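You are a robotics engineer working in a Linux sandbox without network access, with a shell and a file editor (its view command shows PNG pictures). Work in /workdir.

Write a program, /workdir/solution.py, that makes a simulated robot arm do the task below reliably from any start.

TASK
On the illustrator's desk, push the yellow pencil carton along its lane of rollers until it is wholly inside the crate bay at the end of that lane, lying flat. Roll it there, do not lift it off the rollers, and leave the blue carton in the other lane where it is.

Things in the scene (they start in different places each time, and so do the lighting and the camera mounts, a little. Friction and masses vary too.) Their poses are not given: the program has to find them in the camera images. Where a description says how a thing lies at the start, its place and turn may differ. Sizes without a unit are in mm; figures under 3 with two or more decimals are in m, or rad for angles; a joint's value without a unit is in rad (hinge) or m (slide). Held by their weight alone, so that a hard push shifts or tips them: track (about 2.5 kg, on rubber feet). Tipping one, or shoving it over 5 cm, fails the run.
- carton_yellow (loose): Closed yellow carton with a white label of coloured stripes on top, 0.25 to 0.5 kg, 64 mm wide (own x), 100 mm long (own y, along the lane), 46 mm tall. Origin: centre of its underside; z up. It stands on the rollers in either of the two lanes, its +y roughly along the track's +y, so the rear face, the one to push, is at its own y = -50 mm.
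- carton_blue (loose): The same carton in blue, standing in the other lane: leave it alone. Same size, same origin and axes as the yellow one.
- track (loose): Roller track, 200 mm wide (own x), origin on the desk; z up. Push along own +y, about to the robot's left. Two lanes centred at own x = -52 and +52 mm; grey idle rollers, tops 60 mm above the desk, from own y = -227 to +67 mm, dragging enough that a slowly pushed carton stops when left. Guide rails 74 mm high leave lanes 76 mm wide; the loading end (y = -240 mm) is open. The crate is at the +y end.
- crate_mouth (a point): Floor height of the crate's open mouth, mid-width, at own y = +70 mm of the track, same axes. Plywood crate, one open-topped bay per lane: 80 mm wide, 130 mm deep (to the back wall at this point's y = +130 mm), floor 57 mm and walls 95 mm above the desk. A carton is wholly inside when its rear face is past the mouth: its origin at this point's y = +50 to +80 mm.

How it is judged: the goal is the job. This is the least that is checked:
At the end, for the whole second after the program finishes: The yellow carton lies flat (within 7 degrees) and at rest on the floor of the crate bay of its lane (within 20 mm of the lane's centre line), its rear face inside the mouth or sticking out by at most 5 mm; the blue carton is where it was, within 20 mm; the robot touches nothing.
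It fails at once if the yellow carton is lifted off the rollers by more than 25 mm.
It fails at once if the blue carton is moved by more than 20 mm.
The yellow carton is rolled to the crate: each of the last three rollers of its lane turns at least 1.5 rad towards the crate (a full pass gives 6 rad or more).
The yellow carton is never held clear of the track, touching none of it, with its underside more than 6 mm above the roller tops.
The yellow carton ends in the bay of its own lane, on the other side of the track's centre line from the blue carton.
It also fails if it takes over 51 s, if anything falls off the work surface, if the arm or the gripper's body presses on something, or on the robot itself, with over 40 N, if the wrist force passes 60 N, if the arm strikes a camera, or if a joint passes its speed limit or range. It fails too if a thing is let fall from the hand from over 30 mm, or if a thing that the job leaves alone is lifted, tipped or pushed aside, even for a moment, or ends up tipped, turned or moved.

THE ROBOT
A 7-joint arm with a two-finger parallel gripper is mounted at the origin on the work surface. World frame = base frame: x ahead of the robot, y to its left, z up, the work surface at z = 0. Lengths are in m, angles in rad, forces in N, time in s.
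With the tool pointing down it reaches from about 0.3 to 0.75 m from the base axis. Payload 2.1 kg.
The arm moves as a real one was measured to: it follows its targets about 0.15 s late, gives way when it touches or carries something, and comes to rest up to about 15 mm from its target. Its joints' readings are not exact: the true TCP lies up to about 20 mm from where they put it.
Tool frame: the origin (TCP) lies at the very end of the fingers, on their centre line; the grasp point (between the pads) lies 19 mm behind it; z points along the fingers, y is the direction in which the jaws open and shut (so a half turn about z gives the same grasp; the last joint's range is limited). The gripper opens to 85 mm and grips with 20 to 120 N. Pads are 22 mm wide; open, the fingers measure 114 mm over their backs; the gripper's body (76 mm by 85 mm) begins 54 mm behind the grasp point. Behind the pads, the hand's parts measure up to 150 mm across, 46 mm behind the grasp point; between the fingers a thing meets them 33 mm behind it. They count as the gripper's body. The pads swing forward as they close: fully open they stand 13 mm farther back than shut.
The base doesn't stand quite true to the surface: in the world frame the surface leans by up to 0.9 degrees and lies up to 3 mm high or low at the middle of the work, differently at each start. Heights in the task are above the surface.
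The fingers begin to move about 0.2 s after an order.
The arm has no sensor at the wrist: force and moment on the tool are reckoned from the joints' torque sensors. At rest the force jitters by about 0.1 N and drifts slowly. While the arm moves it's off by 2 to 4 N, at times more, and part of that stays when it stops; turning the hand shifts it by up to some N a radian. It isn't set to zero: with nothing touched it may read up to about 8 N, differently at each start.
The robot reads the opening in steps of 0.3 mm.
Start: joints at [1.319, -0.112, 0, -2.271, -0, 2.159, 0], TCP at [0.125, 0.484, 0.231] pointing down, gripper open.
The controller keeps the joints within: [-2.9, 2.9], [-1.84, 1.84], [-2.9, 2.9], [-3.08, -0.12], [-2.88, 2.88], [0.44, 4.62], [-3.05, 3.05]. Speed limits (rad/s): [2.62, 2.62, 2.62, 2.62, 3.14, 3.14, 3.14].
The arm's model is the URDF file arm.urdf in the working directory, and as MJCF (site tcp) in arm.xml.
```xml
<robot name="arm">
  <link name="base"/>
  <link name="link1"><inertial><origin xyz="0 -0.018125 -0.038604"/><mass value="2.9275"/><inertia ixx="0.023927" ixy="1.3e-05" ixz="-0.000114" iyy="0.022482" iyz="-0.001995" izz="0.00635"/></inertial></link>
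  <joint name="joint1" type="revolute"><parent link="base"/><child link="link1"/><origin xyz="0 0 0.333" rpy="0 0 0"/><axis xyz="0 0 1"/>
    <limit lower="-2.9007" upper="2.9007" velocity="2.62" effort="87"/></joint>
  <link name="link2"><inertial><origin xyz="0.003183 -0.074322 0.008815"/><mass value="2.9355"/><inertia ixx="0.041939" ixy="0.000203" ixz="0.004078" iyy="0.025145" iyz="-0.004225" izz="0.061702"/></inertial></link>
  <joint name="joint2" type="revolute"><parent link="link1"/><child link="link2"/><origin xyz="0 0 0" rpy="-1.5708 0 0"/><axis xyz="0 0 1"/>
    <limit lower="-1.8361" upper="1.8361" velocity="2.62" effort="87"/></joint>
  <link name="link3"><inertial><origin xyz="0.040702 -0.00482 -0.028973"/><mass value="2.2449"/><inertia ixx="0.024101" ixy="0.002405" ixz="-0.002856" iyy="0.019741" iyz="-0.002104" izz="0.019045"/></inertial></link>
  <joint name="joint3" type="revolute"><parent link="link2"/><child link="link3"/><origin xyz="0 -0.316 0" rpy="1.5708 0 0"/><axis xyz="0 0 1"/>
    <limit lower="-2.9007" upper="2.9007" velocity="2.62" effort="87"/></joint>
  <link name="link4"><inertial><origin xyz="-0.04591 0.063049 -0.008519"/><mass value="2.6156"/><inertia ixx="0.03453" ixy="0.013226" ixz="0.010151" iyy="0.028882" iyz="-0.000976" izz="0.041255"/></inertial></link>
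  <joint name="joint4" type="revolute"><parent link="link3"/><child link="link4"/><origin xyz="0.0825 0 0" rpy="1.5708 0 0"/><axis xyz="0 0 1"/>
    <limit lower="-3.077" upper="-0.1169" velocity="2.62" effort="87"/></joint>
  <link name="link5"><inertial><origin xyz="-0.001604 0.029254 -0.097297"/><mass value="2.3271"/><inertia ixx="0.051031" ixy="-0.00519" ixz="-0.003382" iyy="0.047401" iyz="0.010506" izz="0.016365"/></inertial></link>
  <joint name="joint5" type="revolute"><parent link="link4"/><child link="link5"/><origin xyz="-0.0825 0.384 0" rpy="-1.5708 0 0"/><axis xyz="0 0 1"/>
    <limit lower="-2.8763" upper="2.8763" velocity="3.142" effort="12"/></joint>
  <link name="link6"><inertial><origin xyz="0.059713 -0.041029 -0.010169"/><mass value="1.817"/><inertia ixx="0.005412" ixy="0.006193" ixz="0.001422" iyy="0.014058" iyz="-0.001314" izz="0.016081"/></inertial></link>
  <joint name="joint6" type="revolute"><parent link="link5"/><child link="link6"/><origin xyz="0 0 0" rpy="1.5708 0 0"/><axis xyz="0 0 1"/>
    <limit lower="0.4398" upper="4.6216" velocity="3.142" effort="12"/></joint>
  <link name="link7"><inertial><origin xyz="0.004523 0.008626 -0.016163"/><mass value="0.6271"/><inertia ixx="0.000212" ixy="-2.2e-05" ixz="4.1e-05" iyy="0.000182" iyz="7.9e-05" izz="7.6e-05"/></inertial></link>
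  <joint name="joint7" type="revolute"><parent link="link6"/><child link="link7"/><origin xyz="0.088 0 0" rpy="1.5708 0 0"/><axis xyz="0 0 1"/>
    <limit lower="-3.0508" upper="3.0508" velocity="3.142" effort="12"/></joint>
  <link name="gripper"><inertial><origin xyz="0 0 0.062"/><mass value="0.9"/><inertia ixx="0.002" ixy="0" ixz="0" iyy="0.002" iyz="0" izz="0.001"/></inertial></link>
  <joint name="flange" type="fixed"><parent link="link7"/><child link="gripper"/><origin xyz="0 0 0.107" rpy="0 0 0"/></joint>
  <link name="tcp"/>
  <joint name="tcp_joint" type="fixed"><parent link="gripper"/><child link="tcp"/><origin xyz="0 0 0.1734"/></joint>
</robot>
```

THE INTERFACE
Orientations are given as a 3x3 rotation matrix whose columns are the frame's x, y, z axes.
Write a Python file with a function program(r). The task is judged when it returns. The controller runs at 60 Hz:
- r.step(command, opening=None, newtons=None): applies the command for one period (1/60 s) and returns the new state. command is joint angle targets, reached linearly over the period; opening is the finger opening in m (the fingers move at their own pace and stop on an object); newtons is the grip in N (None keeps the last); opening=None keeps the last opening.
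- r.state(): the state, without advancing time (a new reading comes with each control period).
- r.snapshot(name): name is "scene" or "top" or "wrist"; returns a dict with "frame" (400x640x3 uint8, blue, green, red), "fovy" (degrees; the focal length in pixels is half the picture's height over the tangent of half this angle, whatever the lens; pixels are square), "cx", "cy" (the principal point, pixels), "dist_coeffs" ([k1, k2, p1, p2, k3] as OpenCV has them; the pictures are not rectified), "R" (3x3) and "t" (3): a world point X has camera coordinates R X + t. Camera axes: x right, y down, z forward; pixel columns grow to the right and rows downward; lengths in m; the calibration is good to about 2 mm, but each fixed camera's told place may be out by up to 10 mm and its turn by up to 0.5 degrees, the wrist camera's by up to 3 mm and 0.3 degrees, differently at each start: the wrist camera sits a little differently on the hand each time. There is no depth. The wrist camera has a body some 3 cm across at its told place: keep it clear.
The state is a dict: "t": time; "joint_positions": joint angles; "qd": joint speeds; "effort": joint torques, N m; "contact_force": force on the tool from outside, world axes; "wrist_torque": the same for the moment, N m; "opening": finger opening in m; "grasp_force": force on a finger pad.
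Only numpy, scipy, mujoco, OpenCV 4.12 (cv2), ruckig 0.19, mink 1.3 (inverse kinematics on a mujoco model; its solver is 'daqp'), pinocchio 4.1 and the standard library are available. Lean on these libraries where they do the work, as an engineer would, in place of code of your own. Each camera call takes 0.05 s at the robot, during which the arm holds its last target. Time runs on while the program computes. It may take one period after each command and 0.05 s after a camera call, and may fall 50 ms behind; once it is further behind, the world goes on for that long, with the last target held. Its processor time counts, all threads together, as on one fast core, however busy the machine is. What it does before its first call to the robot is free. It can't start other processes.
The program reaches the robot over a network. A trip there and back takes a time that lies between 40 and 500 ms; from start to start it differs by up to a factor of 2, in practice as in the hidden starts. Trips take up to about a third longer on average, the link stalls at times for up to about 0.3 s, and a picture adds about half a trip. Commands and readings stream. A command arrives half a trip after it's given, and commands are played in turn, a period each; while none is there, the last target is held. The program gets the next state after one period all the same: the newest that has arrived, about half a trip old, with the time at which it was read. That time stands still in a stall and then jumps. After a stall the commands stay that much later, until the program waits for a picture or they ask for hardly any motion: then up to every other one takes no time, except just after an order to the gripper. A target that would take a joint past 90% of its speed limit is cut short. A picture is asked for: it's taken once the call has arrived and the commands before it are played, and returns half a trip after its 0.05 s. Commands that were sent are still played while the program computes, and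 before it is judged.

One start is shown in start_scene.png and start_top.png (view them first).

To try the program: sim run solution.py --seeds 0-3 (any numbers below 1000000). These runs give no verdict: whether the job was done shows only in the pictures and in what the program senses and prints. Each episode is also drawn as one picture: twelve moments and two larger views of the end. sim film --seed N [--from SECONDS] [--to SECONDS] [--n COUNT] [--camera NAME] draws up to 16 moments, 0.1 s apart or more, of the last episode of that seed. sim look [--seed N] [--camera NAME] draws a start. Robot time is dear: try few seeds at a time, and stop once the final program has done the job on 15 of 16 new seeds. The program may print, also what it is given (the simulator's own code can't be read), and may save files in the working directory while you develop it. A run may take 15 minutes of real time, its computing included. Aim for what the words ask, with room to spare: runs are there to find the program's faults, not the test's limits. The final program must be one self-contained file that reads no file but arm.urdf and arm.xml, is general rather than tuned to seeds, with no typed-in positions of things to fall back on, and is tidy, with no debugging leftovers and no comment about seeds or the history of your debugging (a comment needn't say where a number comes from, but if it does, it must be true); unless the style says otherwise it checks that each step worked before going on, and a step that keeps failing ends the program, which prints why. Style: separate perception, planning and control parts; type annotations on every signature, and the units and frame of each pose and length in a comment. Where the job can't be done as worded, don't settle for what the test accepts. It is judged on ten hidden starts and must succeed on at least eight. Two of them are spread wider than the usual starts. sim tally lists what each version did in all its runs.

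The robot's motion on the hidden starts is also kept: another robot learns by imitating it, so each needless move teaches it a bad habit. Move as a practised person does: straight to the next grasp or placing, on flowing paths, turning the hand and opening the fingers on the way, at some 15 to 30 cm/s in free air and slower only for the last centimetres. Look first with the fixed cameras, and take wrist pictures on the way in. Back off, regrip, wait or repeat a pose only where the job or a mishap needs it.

View /workdir/start_scene.png

View /workdir/start_top.png

```bash
cd /workdir; ls -la; cat arm.xml; sim --help; nproc
```

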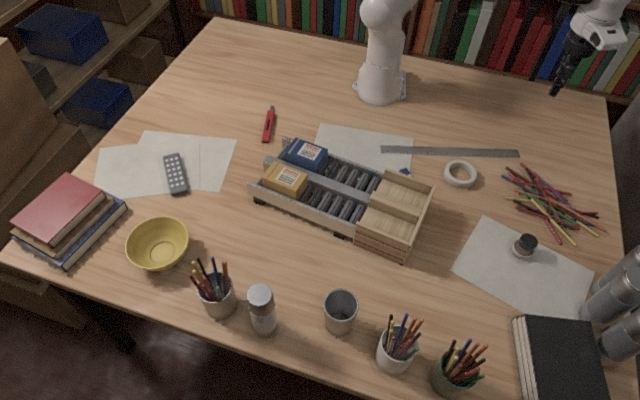

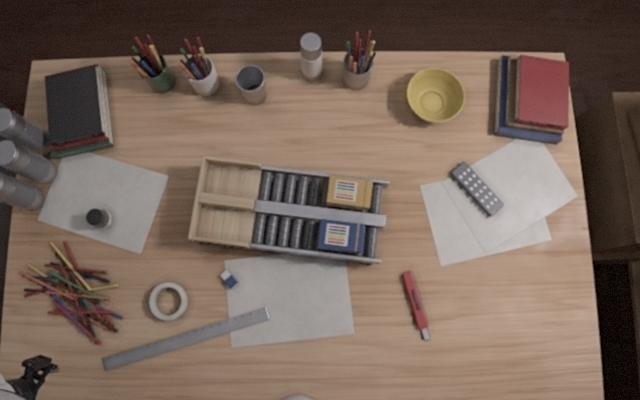

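```text
total 736
drwxr-xr-x  3 agent agent   4096 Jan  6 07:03 .
drwxr-xr-x 23 root  root    4096 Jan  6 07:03 ..
-rw-r--r--  1 agent agent   3548 Jan  1  1970 arm.urdf
-rw-r--r--  1 agent agent   2521 Jan  1  1970 arm.xml
drwxr-xr-x  2 agent agent   4096 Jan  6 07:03 pics
-rw-r--r--  1 agent agent 395277 Jan  1  1970 start_scene.png
-rw-r--r--  1 agent agent 334252 Jan  1  1970 start_top.png
<mujoco model="arm">
  <compiler angle="radian" eulerseq="XYZ"/>
  <worldbody>
    <body name="link1" pos="0 0 0.333" euler="0 0 0">
      <joint name="joint1" axis="0 0 1" range="-2.9007 2.9007" armature="0.135"/>
      <inertial pos="0 -0.018125 -0.038604" mass="2.9275" fullinertia="0.023927 0.022482 0.00635 1.3e-05 -0.000114 -0.001995"/>
      <body name="link2" pos="0 0 0" euler="-1.5708 0 0">
        <joint name="joint2" axis="0 0 1" range="-1.8361 1.8361" armature="0.271"/>
        <inertial pos="0.003183 -0.074322 0.008815" mass="2.9355" fullinertia="0.041939 0.025145 0.061702 0.000203 0.004078 -0.004225"/>
        <body name="link3" pos="0 -0.316 0" euler="1.5708 0 0">
          <joint name="joint3" axis="0 0 1" range="-2.9007 2.9007" armature="0.0984"/>
          <inertial pos="0.040702 -0.00482 -0.028973" mass="2.2449" fullinertia="0.024101 0.019741 0.019045 0.002405 -0.002856 -0.002104"/>
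          <body name="link4" pos="0.0825 0 0" euler="1.5708 0 0">
            <joint name="joint4" axis="0 0 1" range="-3.077 -0.1169" armature="0.0771"/>
            <inertial pos="-0.04591 0.063049 -0.008519" mass="2.6156" fullinertia="0.03453 0.028882 0.041255 0.013226 0.010151 -0.000976"/>
            <body name="link5" pos="-0.0825 0.384 0" euler="-1.5708 0 0">
              <joint name="joint5" axis="0 0 1" range="-2.8763 2.8763" armature="0.0378"/>
              <inertial pos="-0.001604 0.029254 -0.097297" mass="2.3271" fullinertia="0.051031 0.047401 0.016365 -0.00519 -0.003382 0.010506"/>
              <body name="link6" pos="0 0 0" euler="1.5708 0 0">
                <joint name="joint6" axis="0 0 1" range="0.4398 4.6216" armature="0.0402"/>
                <inertial pos="0.059713 -0.041029 -0.010169" mass="1.817" fullinertia="0.005412 0.014058 0.016081 0.006193 0.001422 -0.001314"/>
                <body name="link7" pos="0.088 0 0" euler="1.5708 0 0">
                  <joint name="joint7" axis="0 0 1" range="-3.0508 3.0508" armature="0.0228"/>
                  <inertial pos="0.004523 0.008626 -0.016163" mass="0.6271" fullinertia="0.000212 0.000182 7.6e-05 -2.2e-05 4.1e-05 7.9e-05"/>
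                  <body name="gripper" pos="0 0 0.107" euler="0 0 0">
                    <inertial pos="0 0 0.062" mass="0.9" diaginertia="0.002 0.002 0.001"/>
                    <site name="tcp" pos="0 0 0.1734"/>
                  </body>
                </body>
              </body>
            </body>
          </body>
        </body>
      </body>
    </body>
  </worldbody>
</mujoco>usage: sim [-h] {run,look,film,tally} ...

positional arguments:
  {run,look,film,tally}

options:
  -h, --help            show this help message and exit
4
```

```bash
cd /workdir; for c in run look film tally; do sim $c --help; done; sim look --seed 1; sim look --seed 1 --camera wrist; ls pics; python3 -c "import matplotlib" 
```

```text
usage: sim run [-h] [--seeds SEEDS] [--film] program

positional arguments:
  program

options:
  -h, --help     show this help message and exit
  --seeds SEEDS
  --film
usage: sim look [-h] [--seed SEED] [--camera CAMERA]

options:
  -h, --help       show this help message and exit
  --seed SEED
  --camera CAMERA
usage: sim film [-h] [--seed SEED] [--from START] [--to STOP] [--n N]
                [--camera CAMERA]

options:
  -h, --help       show this help message and exit
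  --seed SEED
  --from START
  --to STOP
  --n N
  --camera CAMERA
usage: sim tally [-h] [program]

positional arguments:
  program

options:
  -h, --help  show this help message and exit
picture: /workdir/pics/look_1.png
picture: /workdir/pics/look_2.png
look_1.png
look_2.png
Traceback (most recent call last):
  File "<string>", line 1, in <module>
    import matplotlib
ModuleNotFoundError: No module named 'matplotlib'
```

View /workdir/pics/look_1.png

View /workdir/pics/look_2.png

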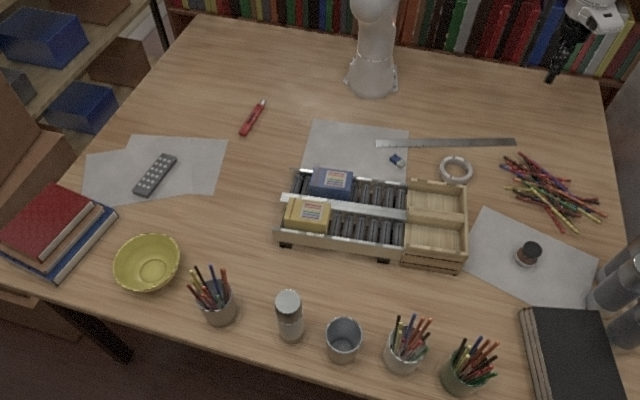

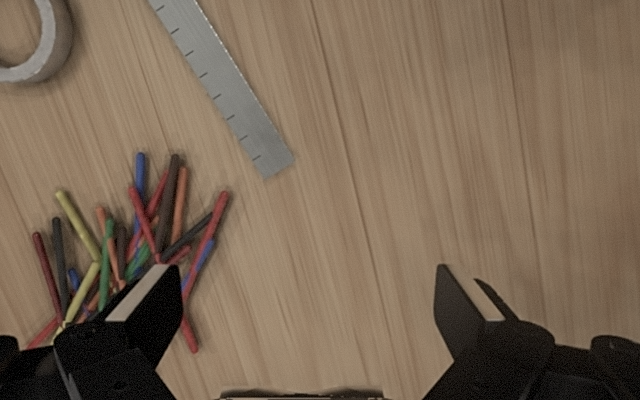

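```bash
cd /workdir; mkdir -p data; cat > probe.py <<'E'
import pickle, time, os
def program(r):
    d={'s0':r.state()}
    for n in ('top','scene','wrist'):
        d[n]=r.snapshot(n); print(n,r.state()['t'])
    d['s1']=r.state()
    k=len(os.listdir('data'))
    pickle.dump(d,open('data/p_%d.pkl'%(time.time_ns()%10**12),'wb'))
    print(d['s1'])
    for n in ('top','scene','wrist'):
        print(n,{k:v for k,v in d[n].items() if k!='frame'})
E
sim run probe.py --seeds 0-5; ls -la data
```

```text
seed 0: ran (2.22 s)
  peaks (forces smoothed over 0.04 s; joint_speed as a share of its limit): {'wrist_N': 0.05, 'joint_speed': 0.0}
  printed:
    top 0.2083
    scene 0.5167
    wrist 0.825
    {'t': 0.825, 'joint_positions': array([ 1.31900267e+00, -1.08228655e-01,  7.56565691e-05, -2.27016359e+00,
            1.59902317e-06,  2.15931002e+00,  1.06009737e-06]), 'qd': array([ 2.21451934e-03,  3.14038377e-04,  6.26411883e-05,  2.24539854e-04,
            3.06426528e-04,  1.01589018e-05, -1.29020646e-03]), 'effort': array([  0.73281118, -29.54023814,   0.57433663,  23.85780679,
             0.99320018,   2.08810113,  -0.19201163]), 'contact_force': array([ 1.91548846,  2.20672743, -4.09321374]), 'wrist_torque': array([ 0.29287572, -0.52425152, -0.14284166]), 'grasp_force': 0.0, 'opening': 0.08544900000000001}
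    top {'fovy': 44.45764373492671, 'cx': 319.0965785601702, 'cy': 190.45328453868214, 'dist_coeffs': array([-0.10469089,  0.        ,  0.        ,  0.        ,  0.        ]), 'R': array([[-0.02721911, -0.99957025, -0.01088253],
           [-0.97502724,  0.02894804, -0.22019059],
           [ 0.22041099,  0.00461737, -0.97539616]]), 't': array([-0.04463476,  0.55878628,  1.0885527 ])}
    scene {'fovy': 49.64497837749127, 'cx': 315.63802953374886, 'cy': 195.89650928032714, 'dist_coeffs': array([-0.02267296,  0.        ,  0.        ,  0.        ,  0.        ]), 'R': array([[-0.31613151,  0.94854805,  0.01781752],
           [ 0.76099864,  0.26475043, -0.59227382],
           [-0.56651737, -0.17367731, -0.80553973]]), 't': array([ 0.20917264, -0.35858844,  1.46954012])}
    wrist {'fovy': 50.902220958518804, 'cx': 316.0095220443735, 'cy': 197.13394357193008, 'dist_coeffs': array([-0.01169099,  0.        ,  0.        ,  0.        ,  0.        ]), 'R': array([[-9.68429068e-01,  2.49287848e-01,  8.42343926e-04],
           [ 2.41115154e-01,  9.35811050e-01,  2.57140355e-01],
           [ 6.33136910e-02,  2.49225296e-01, -9.66373700e-01]]), 't': array([-0.00137316, -0.5159003 ,  0.24840147])}
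seed 1: ran (2.17 s)
  peaks (forces smoothed over 0.04 s; joint_speed as a share of its limit): {'wrist_N': 0.04, 'joint_speed': 0.0}
  printed:
    top 0.2083
    scene 0.4833
    wrist 0.7833
    {'t': 0.7833, 'joint_positions': array([ 1.31900392e+00, -1.08205853e-01,  1.33144691e-04, -2.27015730e+00,
           -3.78905394e-07,  2.15931119e+00, -1.89773487e-06]), 'qd': array([ 0.00074307, -0.00081574,  0.00012591, -0.00066875, -0.00062596,
           -0.00029409,  0.00061567]), 'effort': array([  0.11725028, -27.93416923,  -0.03177361,  24.70050394,
             0.6147628 ,   3.07303089,  -0.17047286]), 'contact_force': array([-0.13753275, -3.29366286, -1.11135953]), 'wrist_torque': array([-0.17605353,  0.05560329, -0.13210125]), 'grasp_force': 0.0, 'opening': 0.08544900000000001}
    top {'fovy': 44.45764373492671, 'cx': 319.0965785601702, 'cy': 190.45328453868214, 'dist_coeffs': array([-0.10469089,  0.        ,  0.        ,  0.        ,  0.        ]), 'R': array([[-0.03912866, -0.9991846 , -0.00995407],
           [-0.97571837,  0.04035437, -0.21527933],
           [ 0.21550549,  0.00128878, -0.97650178]]), 't': array([-0.01962269,  0.54860006,  1.11152595])}
    scene {'fovy': 49.64497837749127, 'cx': 315.63802953374886, 'cy': 195.89650928032714, 'dist_coeffs': array([-0.02267296,  0.        ,  0.        ,  0.        ,  0.        ]), 'R': array([[-0.27531572,  0.96130951,  0.00923451],
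           [ 0.75870282,  0.22316901, -0.61201766],
           [-0.59039925, -0.16149184, -0.79079018]]), 't': array([ 0.18578772, -0.37209399,  1.44673571])}
    wrist {'fovy': 50.902220958518804, 'cx': 316.0095220443735, 'cy': 197.13394357193008, 'dist_coeffs': array([-0.01169099,  0.        ,  0.        ,  0.        ,  0.        ]), 'R': array([[-9.68446413e-01,  2.49220479e-01,  8.35477597e-04],
           [ 2.41049010e-01,  9.35830887e-01,  2.57130172e-01],
           [ 6.33002390e-02,  2.49218184e-01, -9.66376416e-01]]), 't': array([-0.00137088, -0.51589845,  0.24839981])}
seed 2: ran (2.2 s)
  peaks (forces smoothed over 0.04 s; joint_speed as a share of its limit): {'wrist_N': 0.03, 'joint_speed': 0.0}
  printed:
    top 0.2583
    scene 0.5417
    wrist 0.8167
    {'t': 0.8167, 'joint_positions': array([ 1.31899847e+00, -1.08231448e-01,  5.82786808e-05, -2.27016191e+00,
            1.43656648e-06,  2.15930959e+00, -3.03198898e-07]), 'qd': array([ 0.00046841, -0.00039698, -0.00101154, -0.00087698,  0.00024064,
            0.00133153, -0.00026375]), 'effort': array([ 9.23254375e-02, -2.96584099e+01,  1.90484958e-02,  2.48960221e+01,
            3.93043579e-01,  2.76843554e+00, -9.17889271e-02]), 'contact_force': array([ 0.02323172, -0.47716894, -3.82265518]), 'wrist_torque': array([ 0.11657424,  0.28153599, -0.03374019]), 'grasp_force': 0.0, 'opening': 0.08544900000000001}
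    top {'fovy': 44.45764373492671, 'cx': 319.0965785601702, 'cy': 190.45328453868214, 'dist_coeffs': array([-0.10469089,  0.        ,  0.        ,  0.        ,  0.        ]), 'R': array([[-0.10050245, -0.99489682, -0.00892095],
           [-0.96858383,  0.09988649, -0.22774561],
           [ 0.22747446, -0.0142483 , -0.9736798 ]]), 't': array([-0.00188468,  0.56234444,  1.11164148])}
    scene {'fovy': 49.64497837749127, 'cx': 315.63802953374886, 'cy': 195.89650928032714, 'dist_coeffs': array([-0.02267296,  0.        ,  0.        ,  0.        ,  0.        ]), 'R': array([[-0.31787108,  0.9481326 , -0.00159854],
           [ 0.7601509 ,  0.25383991, -0.59811028],
           [-0.56668208, -0.19133709, -0.80141221]]), 't': array([ 0.22616587, -0.37569692,  1.46241166])}
    wrist {'fovy': 50.902220958518804, 'cx': 316.0095220443735, 'cy': 197.13394357193008, 'dist_coeffs': array([-0.01169099,  0.        ,  0.        ,  0.        ,  0.        ]), 'R': array([[-9.68425260e-01,  2.49302632e-01,  8.44009428e-04],
           [ 2.41129691e-01,  9.35806617e-01,  2.57142856e-01],
           [ 6.33165613e-02,  2.49227153e-01, -9.66373033e-01]]), 't': array([-0.00137301, -0.51590024,  0.24840115])}
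seed 3: ran (2.02 s)
  peaks (forces smoothed over 0.04 s; joint_speed as a share of its limit): {'wrist_N': 0.07, 'joint_speed': 0.0}
  printed:
    top 0.175
    scene 0.4333
    wrist 0.6667
    {'t': 0.6667, 'joint_positions': array([ 1.31900048e+00, -1.08230302e-01, -6.76516084e-07, -2.27016543e+00,
            1.89876908e-06,  2.15930711e+00,  9.22000071e-07]), 'qd': array([ 1.40266099e-04,  2.98760113e-04,  2.19295059e-03, -3.04721476e-04,
           -9.41944837e-05,  8.84606036e-04,  7.17665065e-04]), 'effort': array([  0.95380888, -26.84910263,   0.87615146,  21.9699776 ,
             0.76241199,   2.04848697,  -0.08992741]), 'contact_force': array([1.34357208, 0.71792632, 1.69035219]), 'wrist_torque': array([ 0.09466466, -0.11029   , -0.02461798]), 'grasp_force': 0.0, 'opening': 0.08544900000000001}
    top {'fovy': 44.45764373492671, 'cx': 319.0965785601702, 'cy': 190.45328453868214, 'dist_coeffs': array([-0.10469089,  0.        ,  0.        ,  0.        ,  0.        ]), 'R': array([[ 0.02321763, -0.99970218, -0.00751682],
           [-0.97765816, -0.02113316, -0.20913612],
           [ 0.20891498,  0.01220453, -0.97785765]]), 't': array([-0.04824608,  0.53458222,  1.11667499])}
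    scene {'fovy': 49.64497837749127, 'cx': 315.63802953374886, 'cy': 195.89650928032714, 'dist_coeffs': array([-0.02267296,  0.        ,  0.        ,  0.        ,  0.        ]), 'R': array([[-0.30813526,  0.9513147 , -0.00728021],
           [ 0.77238016,  0.24569518, -0.5857156 ],
           [-0.55541115, -0.18610272, -0.81048395]]), 't': array([ 0.22598492, -0.38580709,  1.45486051])}
    wrist {'fovy': 50.902220958518804, 'cx': 316.0095220443735, 'cy': 197.13394357193008, 'dist_coeffs': array([-0.01169099,  0.        ,  0.        ,  0.        ,  0.        ]), 'R': array([[-9.68410972e-01,  2.49358108e-01,  8.50107694e-04],
           [ 2.41185079e-01,  9.35793437e-01,  2.57138875e-01],
           [ 6.33241381e-02,  2.49221141e-01, -9.66374087e-01]]), 't': array([-0.00137547, -0.51589913,  0.24840208])}
seed 4: ran (2.07 s)
  peaks (forces smoothed over 0.04 s; joint_speed as a share of its limit): {'wrist_N': 0.03, 'joint_speed': 0.0}
  printed:
    top 0.1917
    scene 0.4583
    wrist 0.675
    {'t': 0.675, 'joint_positions': array([ 1.31900439e+00, -1.08202478e-01,  1.09270360e-04, -2.27015925e+00,
            9.50074881e-07,  2.15931374e+00,  2.97473261e-06]), 'qd': array([ 0.00020825,  0.0001698 ,  0.00031985, -0.00027759,  0.00034252,
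            0.00037824,  0.00080364]), 'effort': array([ -2.00788477, -28.01590487,  -2.09849553,  24.4381879 ,
            -0.18568125,   3.00871315,  -0.32207968]), 'contact_force': array([-4.42794818, -0.88079811, -1.00045333]), 'wrist_torque': array([-0.08959935,  0.67937119, -0.27456947]), 'grasp_force': 0.0, 'opening': 0.08544900000000001}
    top {'fovy': 44.45764373492671, 'cx': 319.0965785601702, 'cy': 190.45328453868214, 'dist_coeffs': array([-0.10469089,  0.        ,  0.        ,  0.        ,  0.        ]), 'R': array([[ 0.08150252, -0.99666807,  0.00317753],
           [-0.97176798, -0.08017376, -0.22189897],
           [ 0.22141437,  0.01499751, -0.97506449]]), 't': array([-0.08150276,  0.54873568,  1.11049792])}
    scene {'fovy': 49.64497837749127, 'cx': 315.63802953374886, 'cy': 195.89650928032714, 'dist_coeffs': array([-0.02267296,  0.        ,  0.        ,  0.        ,  0.        ]), 'R': array([[-0.29352646,  0.95593259, -0.00592544],
           [ 0.74586428,  0.22513748, -0.6268968 ],
           [-0.59793704, -0.18843037, -0.77907977]]), 't': array([ 0.18322569, -0.33793396,  1.48610524])}
    wrist {'fovy': 50.902220958518804, 'cx': 316.0095220443735, 'cy': 197.13394357193008, 'dist_coeffs': array([-0.01169099,  0.        ,  0.        ,  0.        ,  0.        ]), 'R': array([[-9.68439312e-01,  2.49248061e-01,  8.38385330e-04],
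           [ 2.41076476e-01,  9.35824187e-01,  2.57128809e-01],
           [ 6.33042758e-02,  2.49215762e-01, -9.66376776e-01]]), 't': array([-0.00137232, -0.51589799,  0.24839996])}
seed 5: ran (2.08 s)
  peaks (forces smoothed over 0.04 s; joint_speed as a share of its limit): {'wrist_N': 0.03, 'joint_speed': 0.0}
  printed:
    top 0.1167
    scene 0.5083
    wrist 0.7167
    {'t': 0.7167, 'joint_positions': array([ 1.31900577e+00, -1.08234530e-01,  7.86941465e-05, -2.27016341e+00,
            3.27864440e-06,  2.15930504e+00,  1.84940765e-06]), 'qd': array([-1.18356024e-03, -6.77615960e-04, -4.16566354e-05,  1.29894117e-03,
           -4.61802264e-04,  1.53744115e-03, -1.15277033e-03]), 'effort': array([ -0.33404102, -28.74940456,  -0.47450071,  24.78205824,
             1.25569794,   3.4661495 ,   0.48705526]), 'contact_force': array([-0.09920806, -2.79531814, -0.77342795]), 'wrist_torque': array([-0.75880463, -0.14609942,  0.54424265]), 'grasp_force': 0.0, 'opening': 0.08544900000000001}
    top {'fovy': 44.45764373492671, 'cx': 319.0965785601702, 'cy': 190.45328453868214, 'dist_coeffs': array([-0.10469089,  0.        ,  0.        ,  0.        ,  0.        ]), 'R': array([[-0.10422968, -0.99442566, -0.01593062],
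           [-0.97064364,  0.10520202, -0.21629485],
           [ 0.21676508, -0.00708139, -0.97619811]]), 't': array([3.26246862e-04, 5.47897925e-01, 1.09627178e+00])}
    scene {'fovy': 49.64497837749127, 'cx': 315.63802953374886, 'cy': 195.89650928032714, 'dist_coeffs': array([-0.02267296,  0.        ,  0.        ,  0.        ,  0.        ]), 'R': array([[-0.33180912,  0.94306243,  0.02315081],
           [ 0.75426337,  0.27996086, -0.59389283],
           [-0.56655934, -0.17959725, -0.80421101]]), 't': array([ 0.24011457, -0.36380574,  1.45758429])}
    wrist {'fovy': 50.902220958518804, 'cx': 316.0095220443735, 'cy': 197.13394357193008, 'dist_coeffs': array([-0.01169099,  0.        ,  0.        ,  0.        ,  0.        ]), 'R': array([[-9.68430703e-01,  2.49281498e-01,  8.41710659e-04],
           [ 2.41108560e-01,  9.35811490e-01,  2.57144936e-01],
           [ 6.33137923e-02,  2.49229994e-01, -9.66372482e-01]]), 't': array([-0.00137218, -0.51590102,  0.24840123])}
6 run
total 13544
drwxr-xr-x 2 agent agent    4096 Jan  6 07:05 .
drwxr-xr-x 4 agent agent    4096 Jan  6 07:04 ..
-rw-r--r-- 1 agent agent 2306085 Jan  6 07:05 p_108920052128.pkl
-rw-r--r-- 1 agent agent 2306085 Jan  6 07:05 p_111266275536.pkl
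-rw-r--r-- 1 agent agent 2306085 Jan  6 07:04 p_91653899581.pkl
-rw-r--r-- 1 agent agent 2306085 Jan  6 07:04 p_92600361949.pkl
-rw-r--r-- 1 agent agent 2306085 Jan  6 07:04 p_93598855559.pkl
-rw-r--r-- 1 agent agent 2306085 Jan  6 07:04 p_94174227042.pkl
```

```bash
cd /workdir; i=0; for f in $(ls -tr data/p_*); do mv $f data/s$i.pkl; i=$((i+1)); done
cat > v1.py <<'E'
import pickle,cv2,numpy as np,mujoco
rows=[]
for i in range(6):
    d=pickle.load(open(f'data/s{i}.pkl','rb'))
    a=cv2.resize(d['top']['frame'][120:300,160:440],None,fx=3,fy=3,interpolation=cv2.INTER_CUBIC)
    b=cv2.resize(d['scene']['frame'][110:290,220:500],None,fx=3,fy=3,interpolation=cv2.INTER_CUBIC)
    rows.append(np.hstack([a,b]))
cv2.imwrite('pics/a.png',np.vstack(rows[:3]));cv2.imwrite('pics/b.png',np.vstack(rows[3:]))
m=mujoco.MjModel.from_xml_path('arm.xml');D=mujoco.MjData(m)
D.qpos[:]=d['s1']['joint_positions'];mujoco.mj_kinematics(m,D)
Rt=D.site_xmat[0].reshape(3,3);p=D.site_xpos[0];print(Rt,p)
w=d['wrist'];print(Rt.T@(-w['R'].T@w['t']-p),Rt.T@w['R'].T)
for n in('top','scene'):print(-d[n]['R'].T@d[n]['t'])
E
python3 v1.py
```

View /workdir/pics/a.png

View /workdir/pics/b.png

```text
[[ 2.49064630e-01  9.68486645e-01 -6.54979918e-04]
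 [ 9.68483312e-01 -2.49065491e-01 -2.54077456e-03]
 [-2.62383913e-03 -1.52004400e-06 -9.99996558e-01]] [0.12451822 0.48420812 0.22992958]
[-0.06565889 -0.0009564  -0.14260923] [[ 2.20928044e-04  9.65694718e-01  2.59679923e-01]
 [-9.99999622e-01  4.31680902e-04 -7.54559710e-04]
 [-8.40773190e-04 -2.59679658e-01  9.65694449e-01]]
[ 0.2942142  -0.04955242  1.18869113]
[1.17988553 0.13718647 0.95058486]
```

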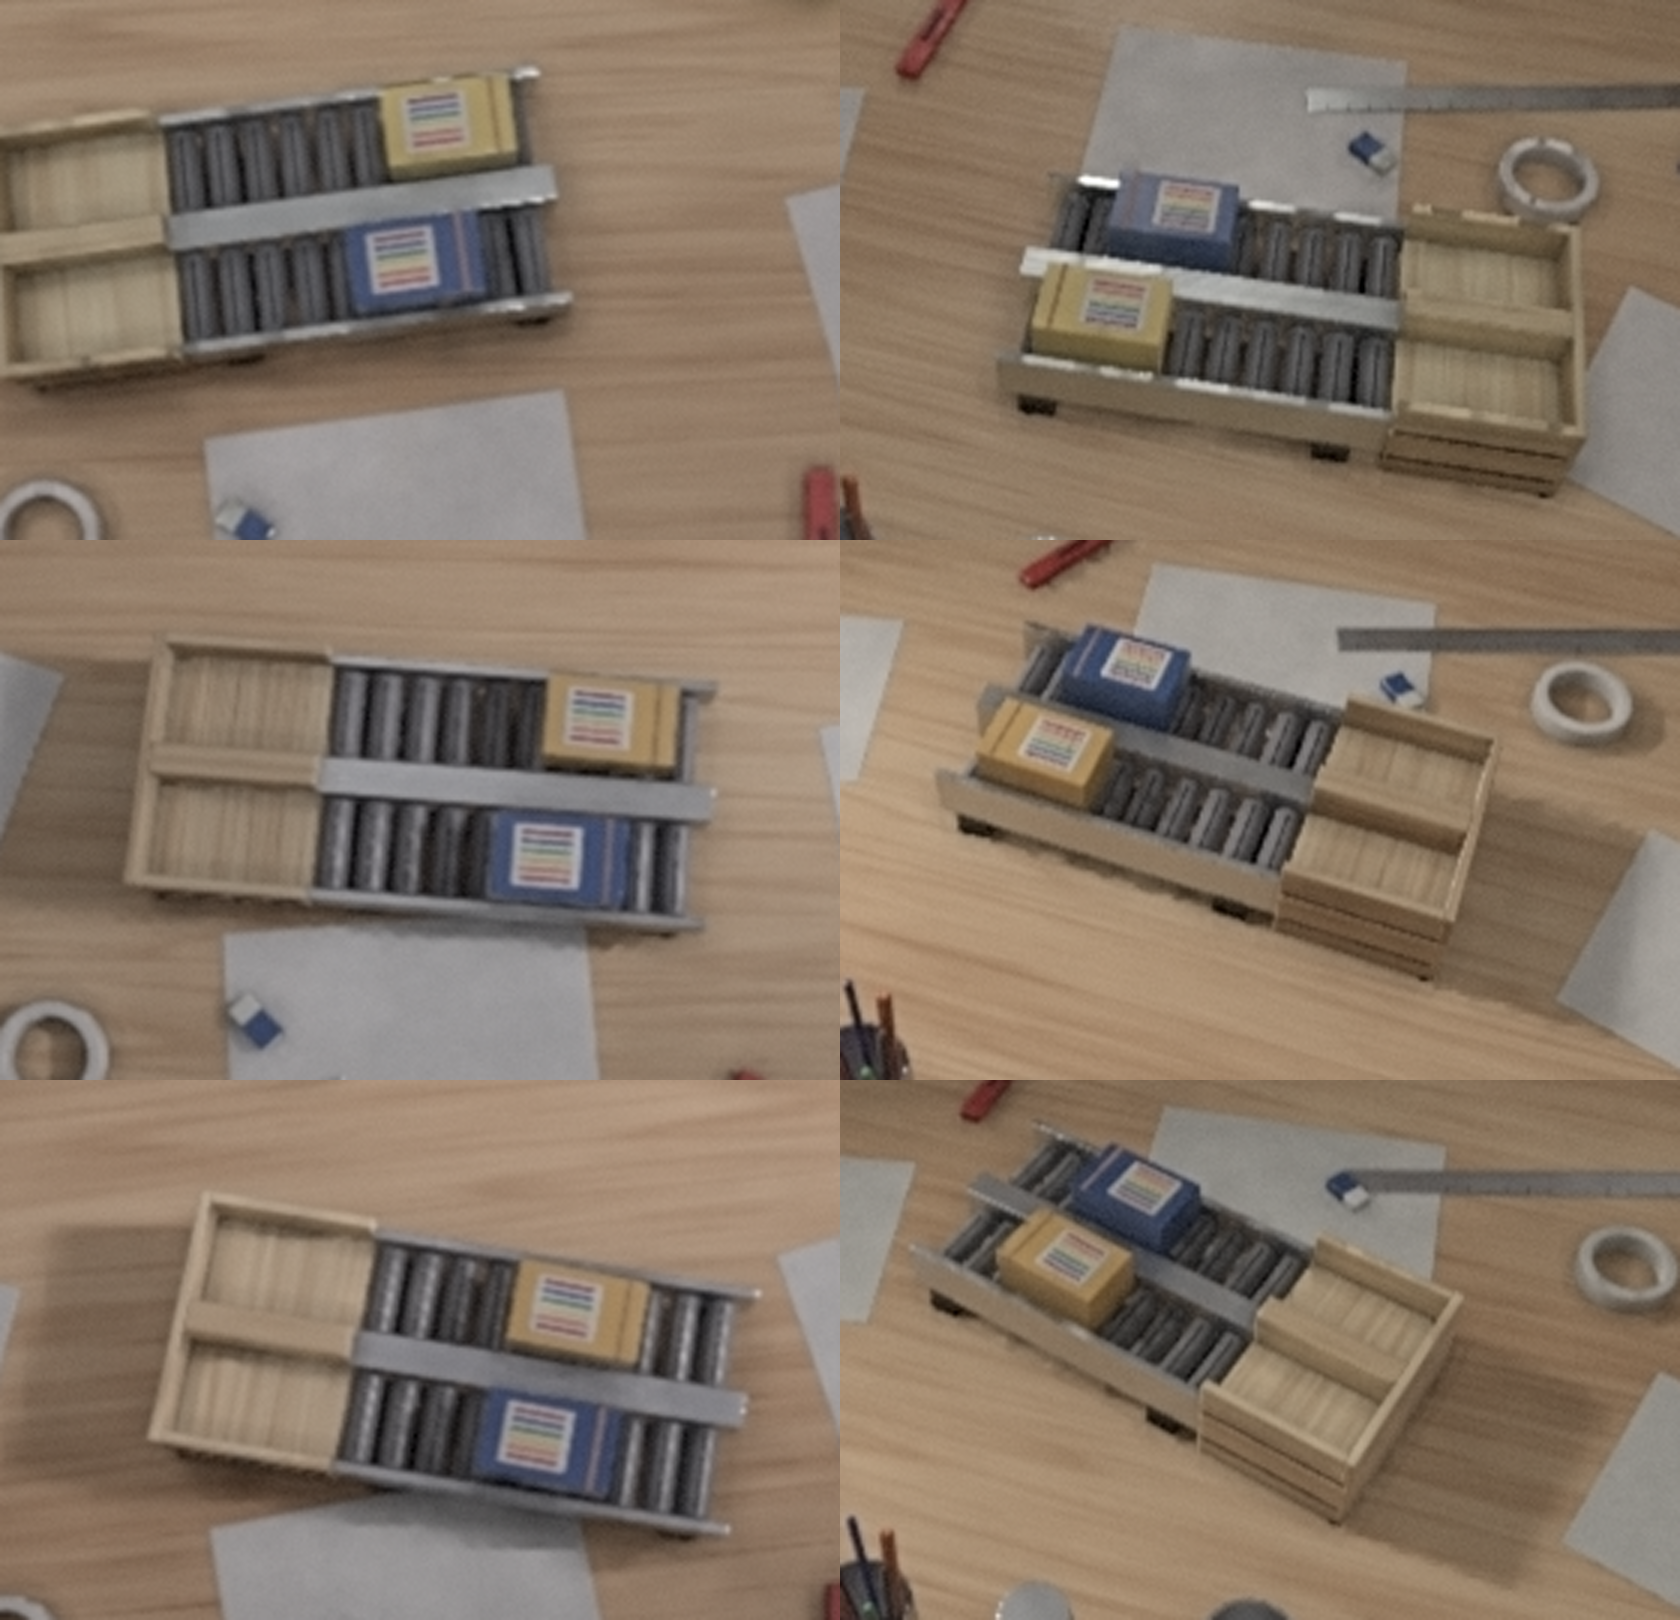

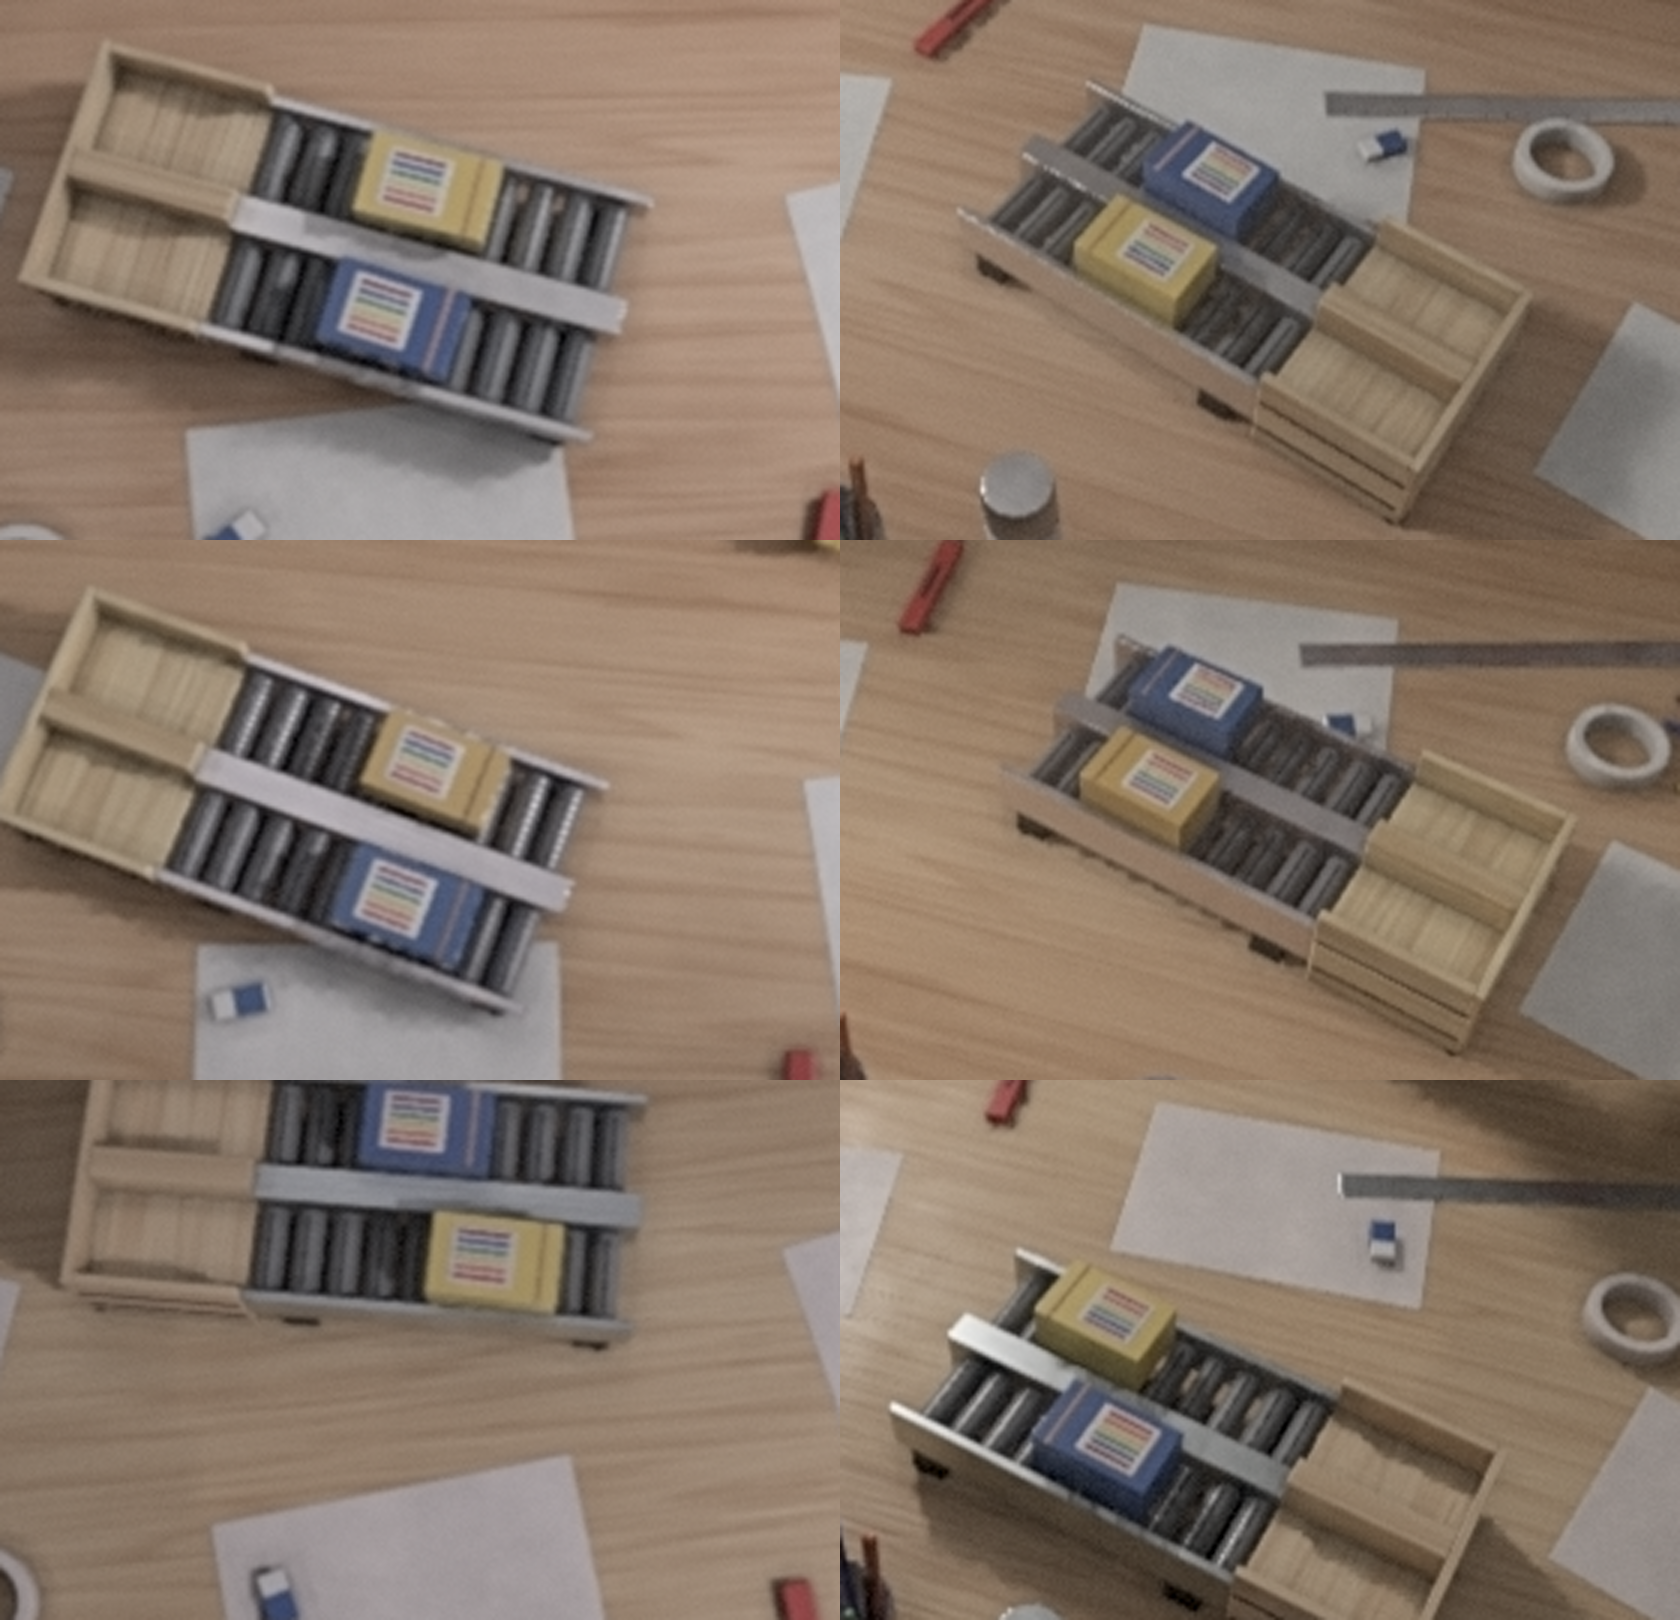

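```bash
cd /workdir; cat > v2.py <<'E'
import pickle,cv2,numpy as np,time
def proj(s,P):
    f=200/np.tan(np.radians(s['fovy'])/2);c=P@s['R'].T+s['t'];u=c[...,:2]/c[...,2:]
    u=u*(1+s['dist_coeffs'][0]*(u**2).sum(-1,keepdims=True));return (u*f+[s['cx'],s['cy']]).astype(np.float32)
def rect(s,o,yaw,xs,ys,z):
    X,Y=np.meshgrid(xs,ys);c,n=np.cos(yaw),np.sin(yaw)
    P=np.stack([o[0]+c*X-n*Y,o[1]+n*X+c*Y,0*X+z],-1)
    return cv2.remap(s['frame'],proj(s,P),None,cv2.INTER_LINEAR,borderMode=cv2.BORDER_REPLICATE)
st=.005
X,Y=np.meshgrid(np.arange(-.115,.1151,st),np.arange(-.26,.2101,st))
T=np.ones_like(X);T[(abs(X)<.1)&(Y>-.24)&(Y<.07)]=.6;T[(abs(abs(X)-.052)<.038)&(Y>-.23)&(Y<.07)]=0
T=cv2.GaussianBlur(T.astype(np.float32),(0,0),.8)
out=[]
for i in range(6):
  d=pickle.load(open(f'data/s{i}.pkl','rb'));row=[]
  for cam in('top','scene'):
    s=d[cam];t0=time.time()
    g=np.arange(-.55,.5501,st);im=rect(s,(.55,0),0,g,g,.07)
    F=np.log(im[...,2].astype(np.float32)+10);res=[];n=len(g)
    for a in np.arange(-48,49,3):
        M=cv2.getRotationMatrix2D(((n-1)/2,(n-1)/2),float(a),1)
        r=cv2.matchTemplate(cv2.warpAffine(F,M,(n,n),borderMode=cv2.BORDER_REPLICATE),T,cv2.TM_CCOEFF_NORMED)
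        _,v,_,l=cv2.minMaxLoc(r);p=np.array([g[l[0]]+.115,g[l[1]]+.26]);y=np.radians(a)
        res.append((v,a,np.array([[np.cos(y),-np.sin(y)],[np.sin(y),np.cos(y)]])@p+[.55,0]))
    b=max(res,key=lambda x:x[0]);print(i,cam,b,max([r[0] for r in res if np.linalg.norm(r[2]-b[2])>.05]+[0]),time.time()-t0)
    row.append(rect(s,b[2],np.radians(b[1]),np.arange(-.13,.13,.001),np.arange(-.27,.23,.001),.074))
  out.append(np.vstack(row))
cv2.imwrite('pics/a.png',np.hstack(out))
E
python3 v2.py
```

View /workdir/pics/a.png

```text
0 top (0.5822303295135498, np.int64(-9), array([0.54642644, 0.13724879])) 0.5459580421447754 0.057526350021362305
0 scene (0.6437998414039612, np.int64(48), array([1.05658381, 0.12922012])) 0.5786684155464172 0.05292487144470215
1 top (0.5812093615531921, np.int64(-9), array([0.51283898, 0.0210727 ])) 0.5066544413566589 0.05054330825805664
1 scene (0.608283281326294, np.int64(48), array([1.03428947, 0.14929404])) 0.5993934869766235 0.05409669876098633
2 top (0.5944884419441223, np.int64(-48), array([ 0.5135829 , -0.01933378])) 0.48176270723342896 0.053494930267333984
2 scene (0.6860901713371277, np.int64(-12), array([ 0.49693439, -0.00916737])) 0.5863339900970459 0.049954891204833984
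3 top (0.4858469069004059, np.int64(-18), array([0.54476461, 0.06478882])) 0.46849969029426575 0.04897046089172363
3 scene (0.6486266255378723, np.int64(-15), array([0.51593876, 0.06606687])) 0.6446355581283569 0.05055665969848633
4 top (0.5501746535301208, np.int64(-9), array([ 0.07498958, -0.21838063])) 0.5285736322402954 0.05483698844909668
4 scene (0.6786324977874756, np.int64(-15), array([0.49248411, 0.11376257])) 0.6595304608345032 0.047476768493652344
5 top (0.579565167427063, np.int64(-9), array([0.63761896, 0.0418081 ])) 0.34502974152565 0.052268266677856445
5 scene (0.627659022808075, np.int64(48), array([1.05286809, 0.13256578])) 0.5562096834182739 0.052556514739990234
```

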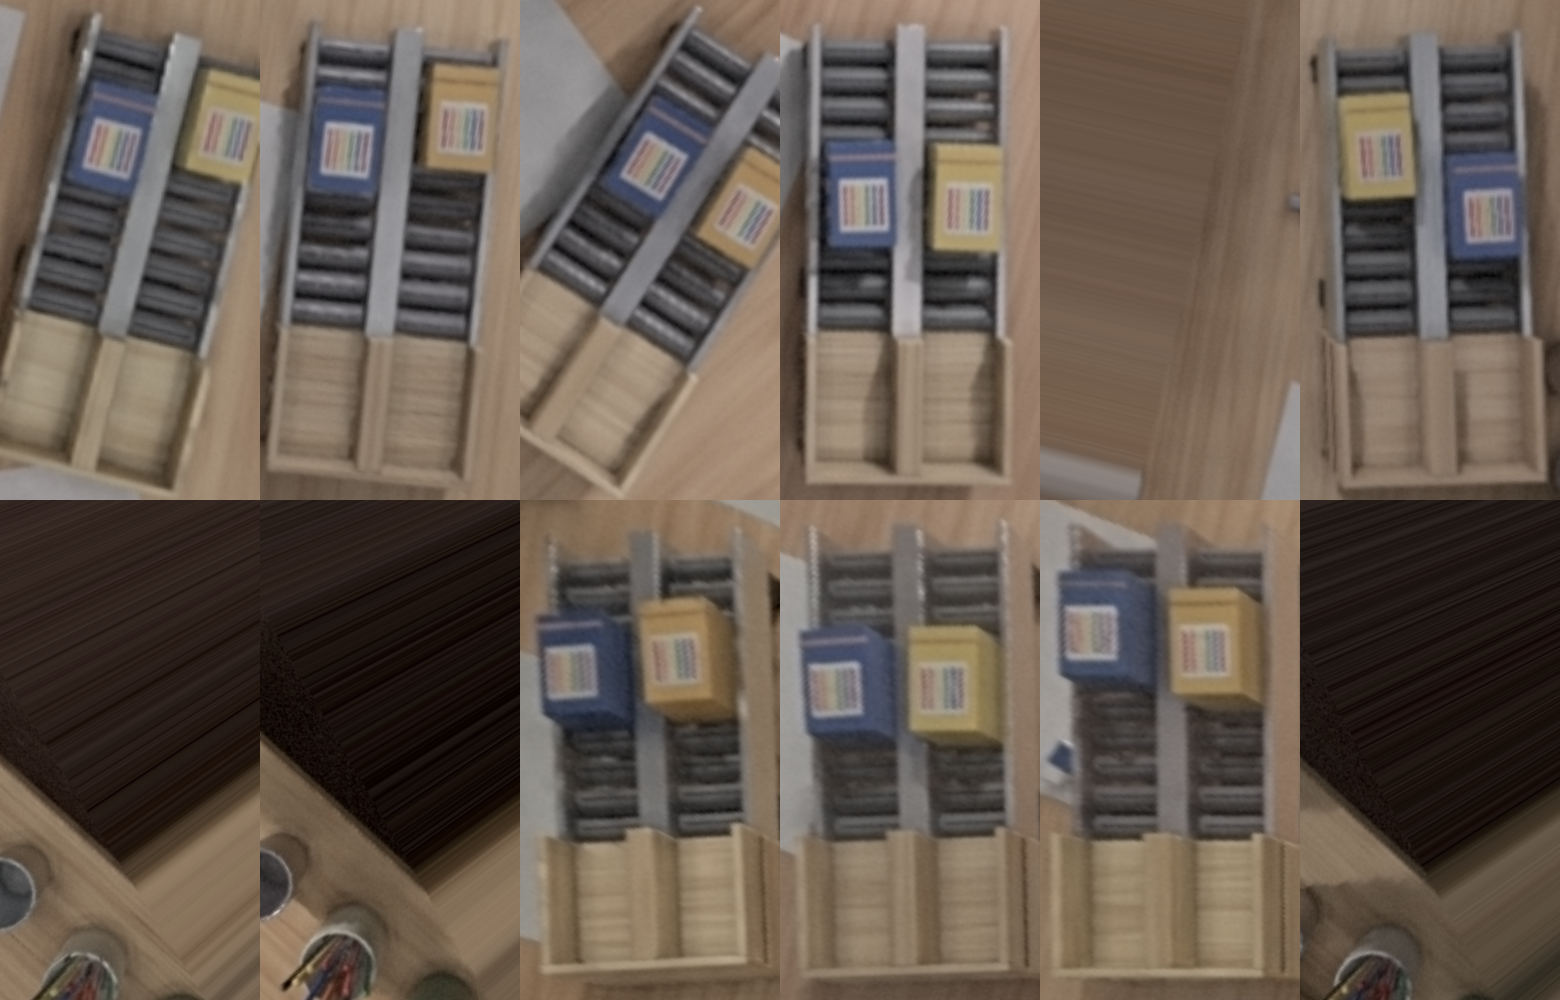

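```bash
cd /workdir; cat > v3.py <<'E'
exec(open('v2.py').read().split('st=.005')[0])
out=[]
for i in range(6):
  d=pickle.load(open(f'data/s{i}.pkl','rb'))
  im=rect(d['top'],(.55,0),0,np.arange(-.2,.2,.0015),np.arange(-.35,.4,.0015),.106).astype(np.float32)
  L=np.log(im+8)
  a=(L[...,1]+L[...,2])/2-L[...,0]
  print(np.percentile(a,[.5,5,50,95,99.5]))
  out.append(np.vstack([im,np.repeat(np.clip(128+140*a,0,255)[...,None],3,2)]).astype(np.uint8))
cv2.imwrite('pics/a.png',np.hstack(out))
E
python3 v3.py
```

View /workdir/pics/a.png

```text
[-0.27140099 -0.02439117  0.24213171  0.30325031  0.45752239]
[-0.30719042 -0.02883768  0.22595358  0.27484083  0.36215496]
[-0.29843283 -0.02532434  0.23607159  0.29668999  0.39046004]
[-0.30230904 -0.02739906  0.21953106  0.26925468  0.36608096]
[-0.2775644  -0.02744198  0.23248053  0.28735209  0.39786673]
[-0.31204748 -0.03613424  0.20840931  0.2571106   0.36344929]
```

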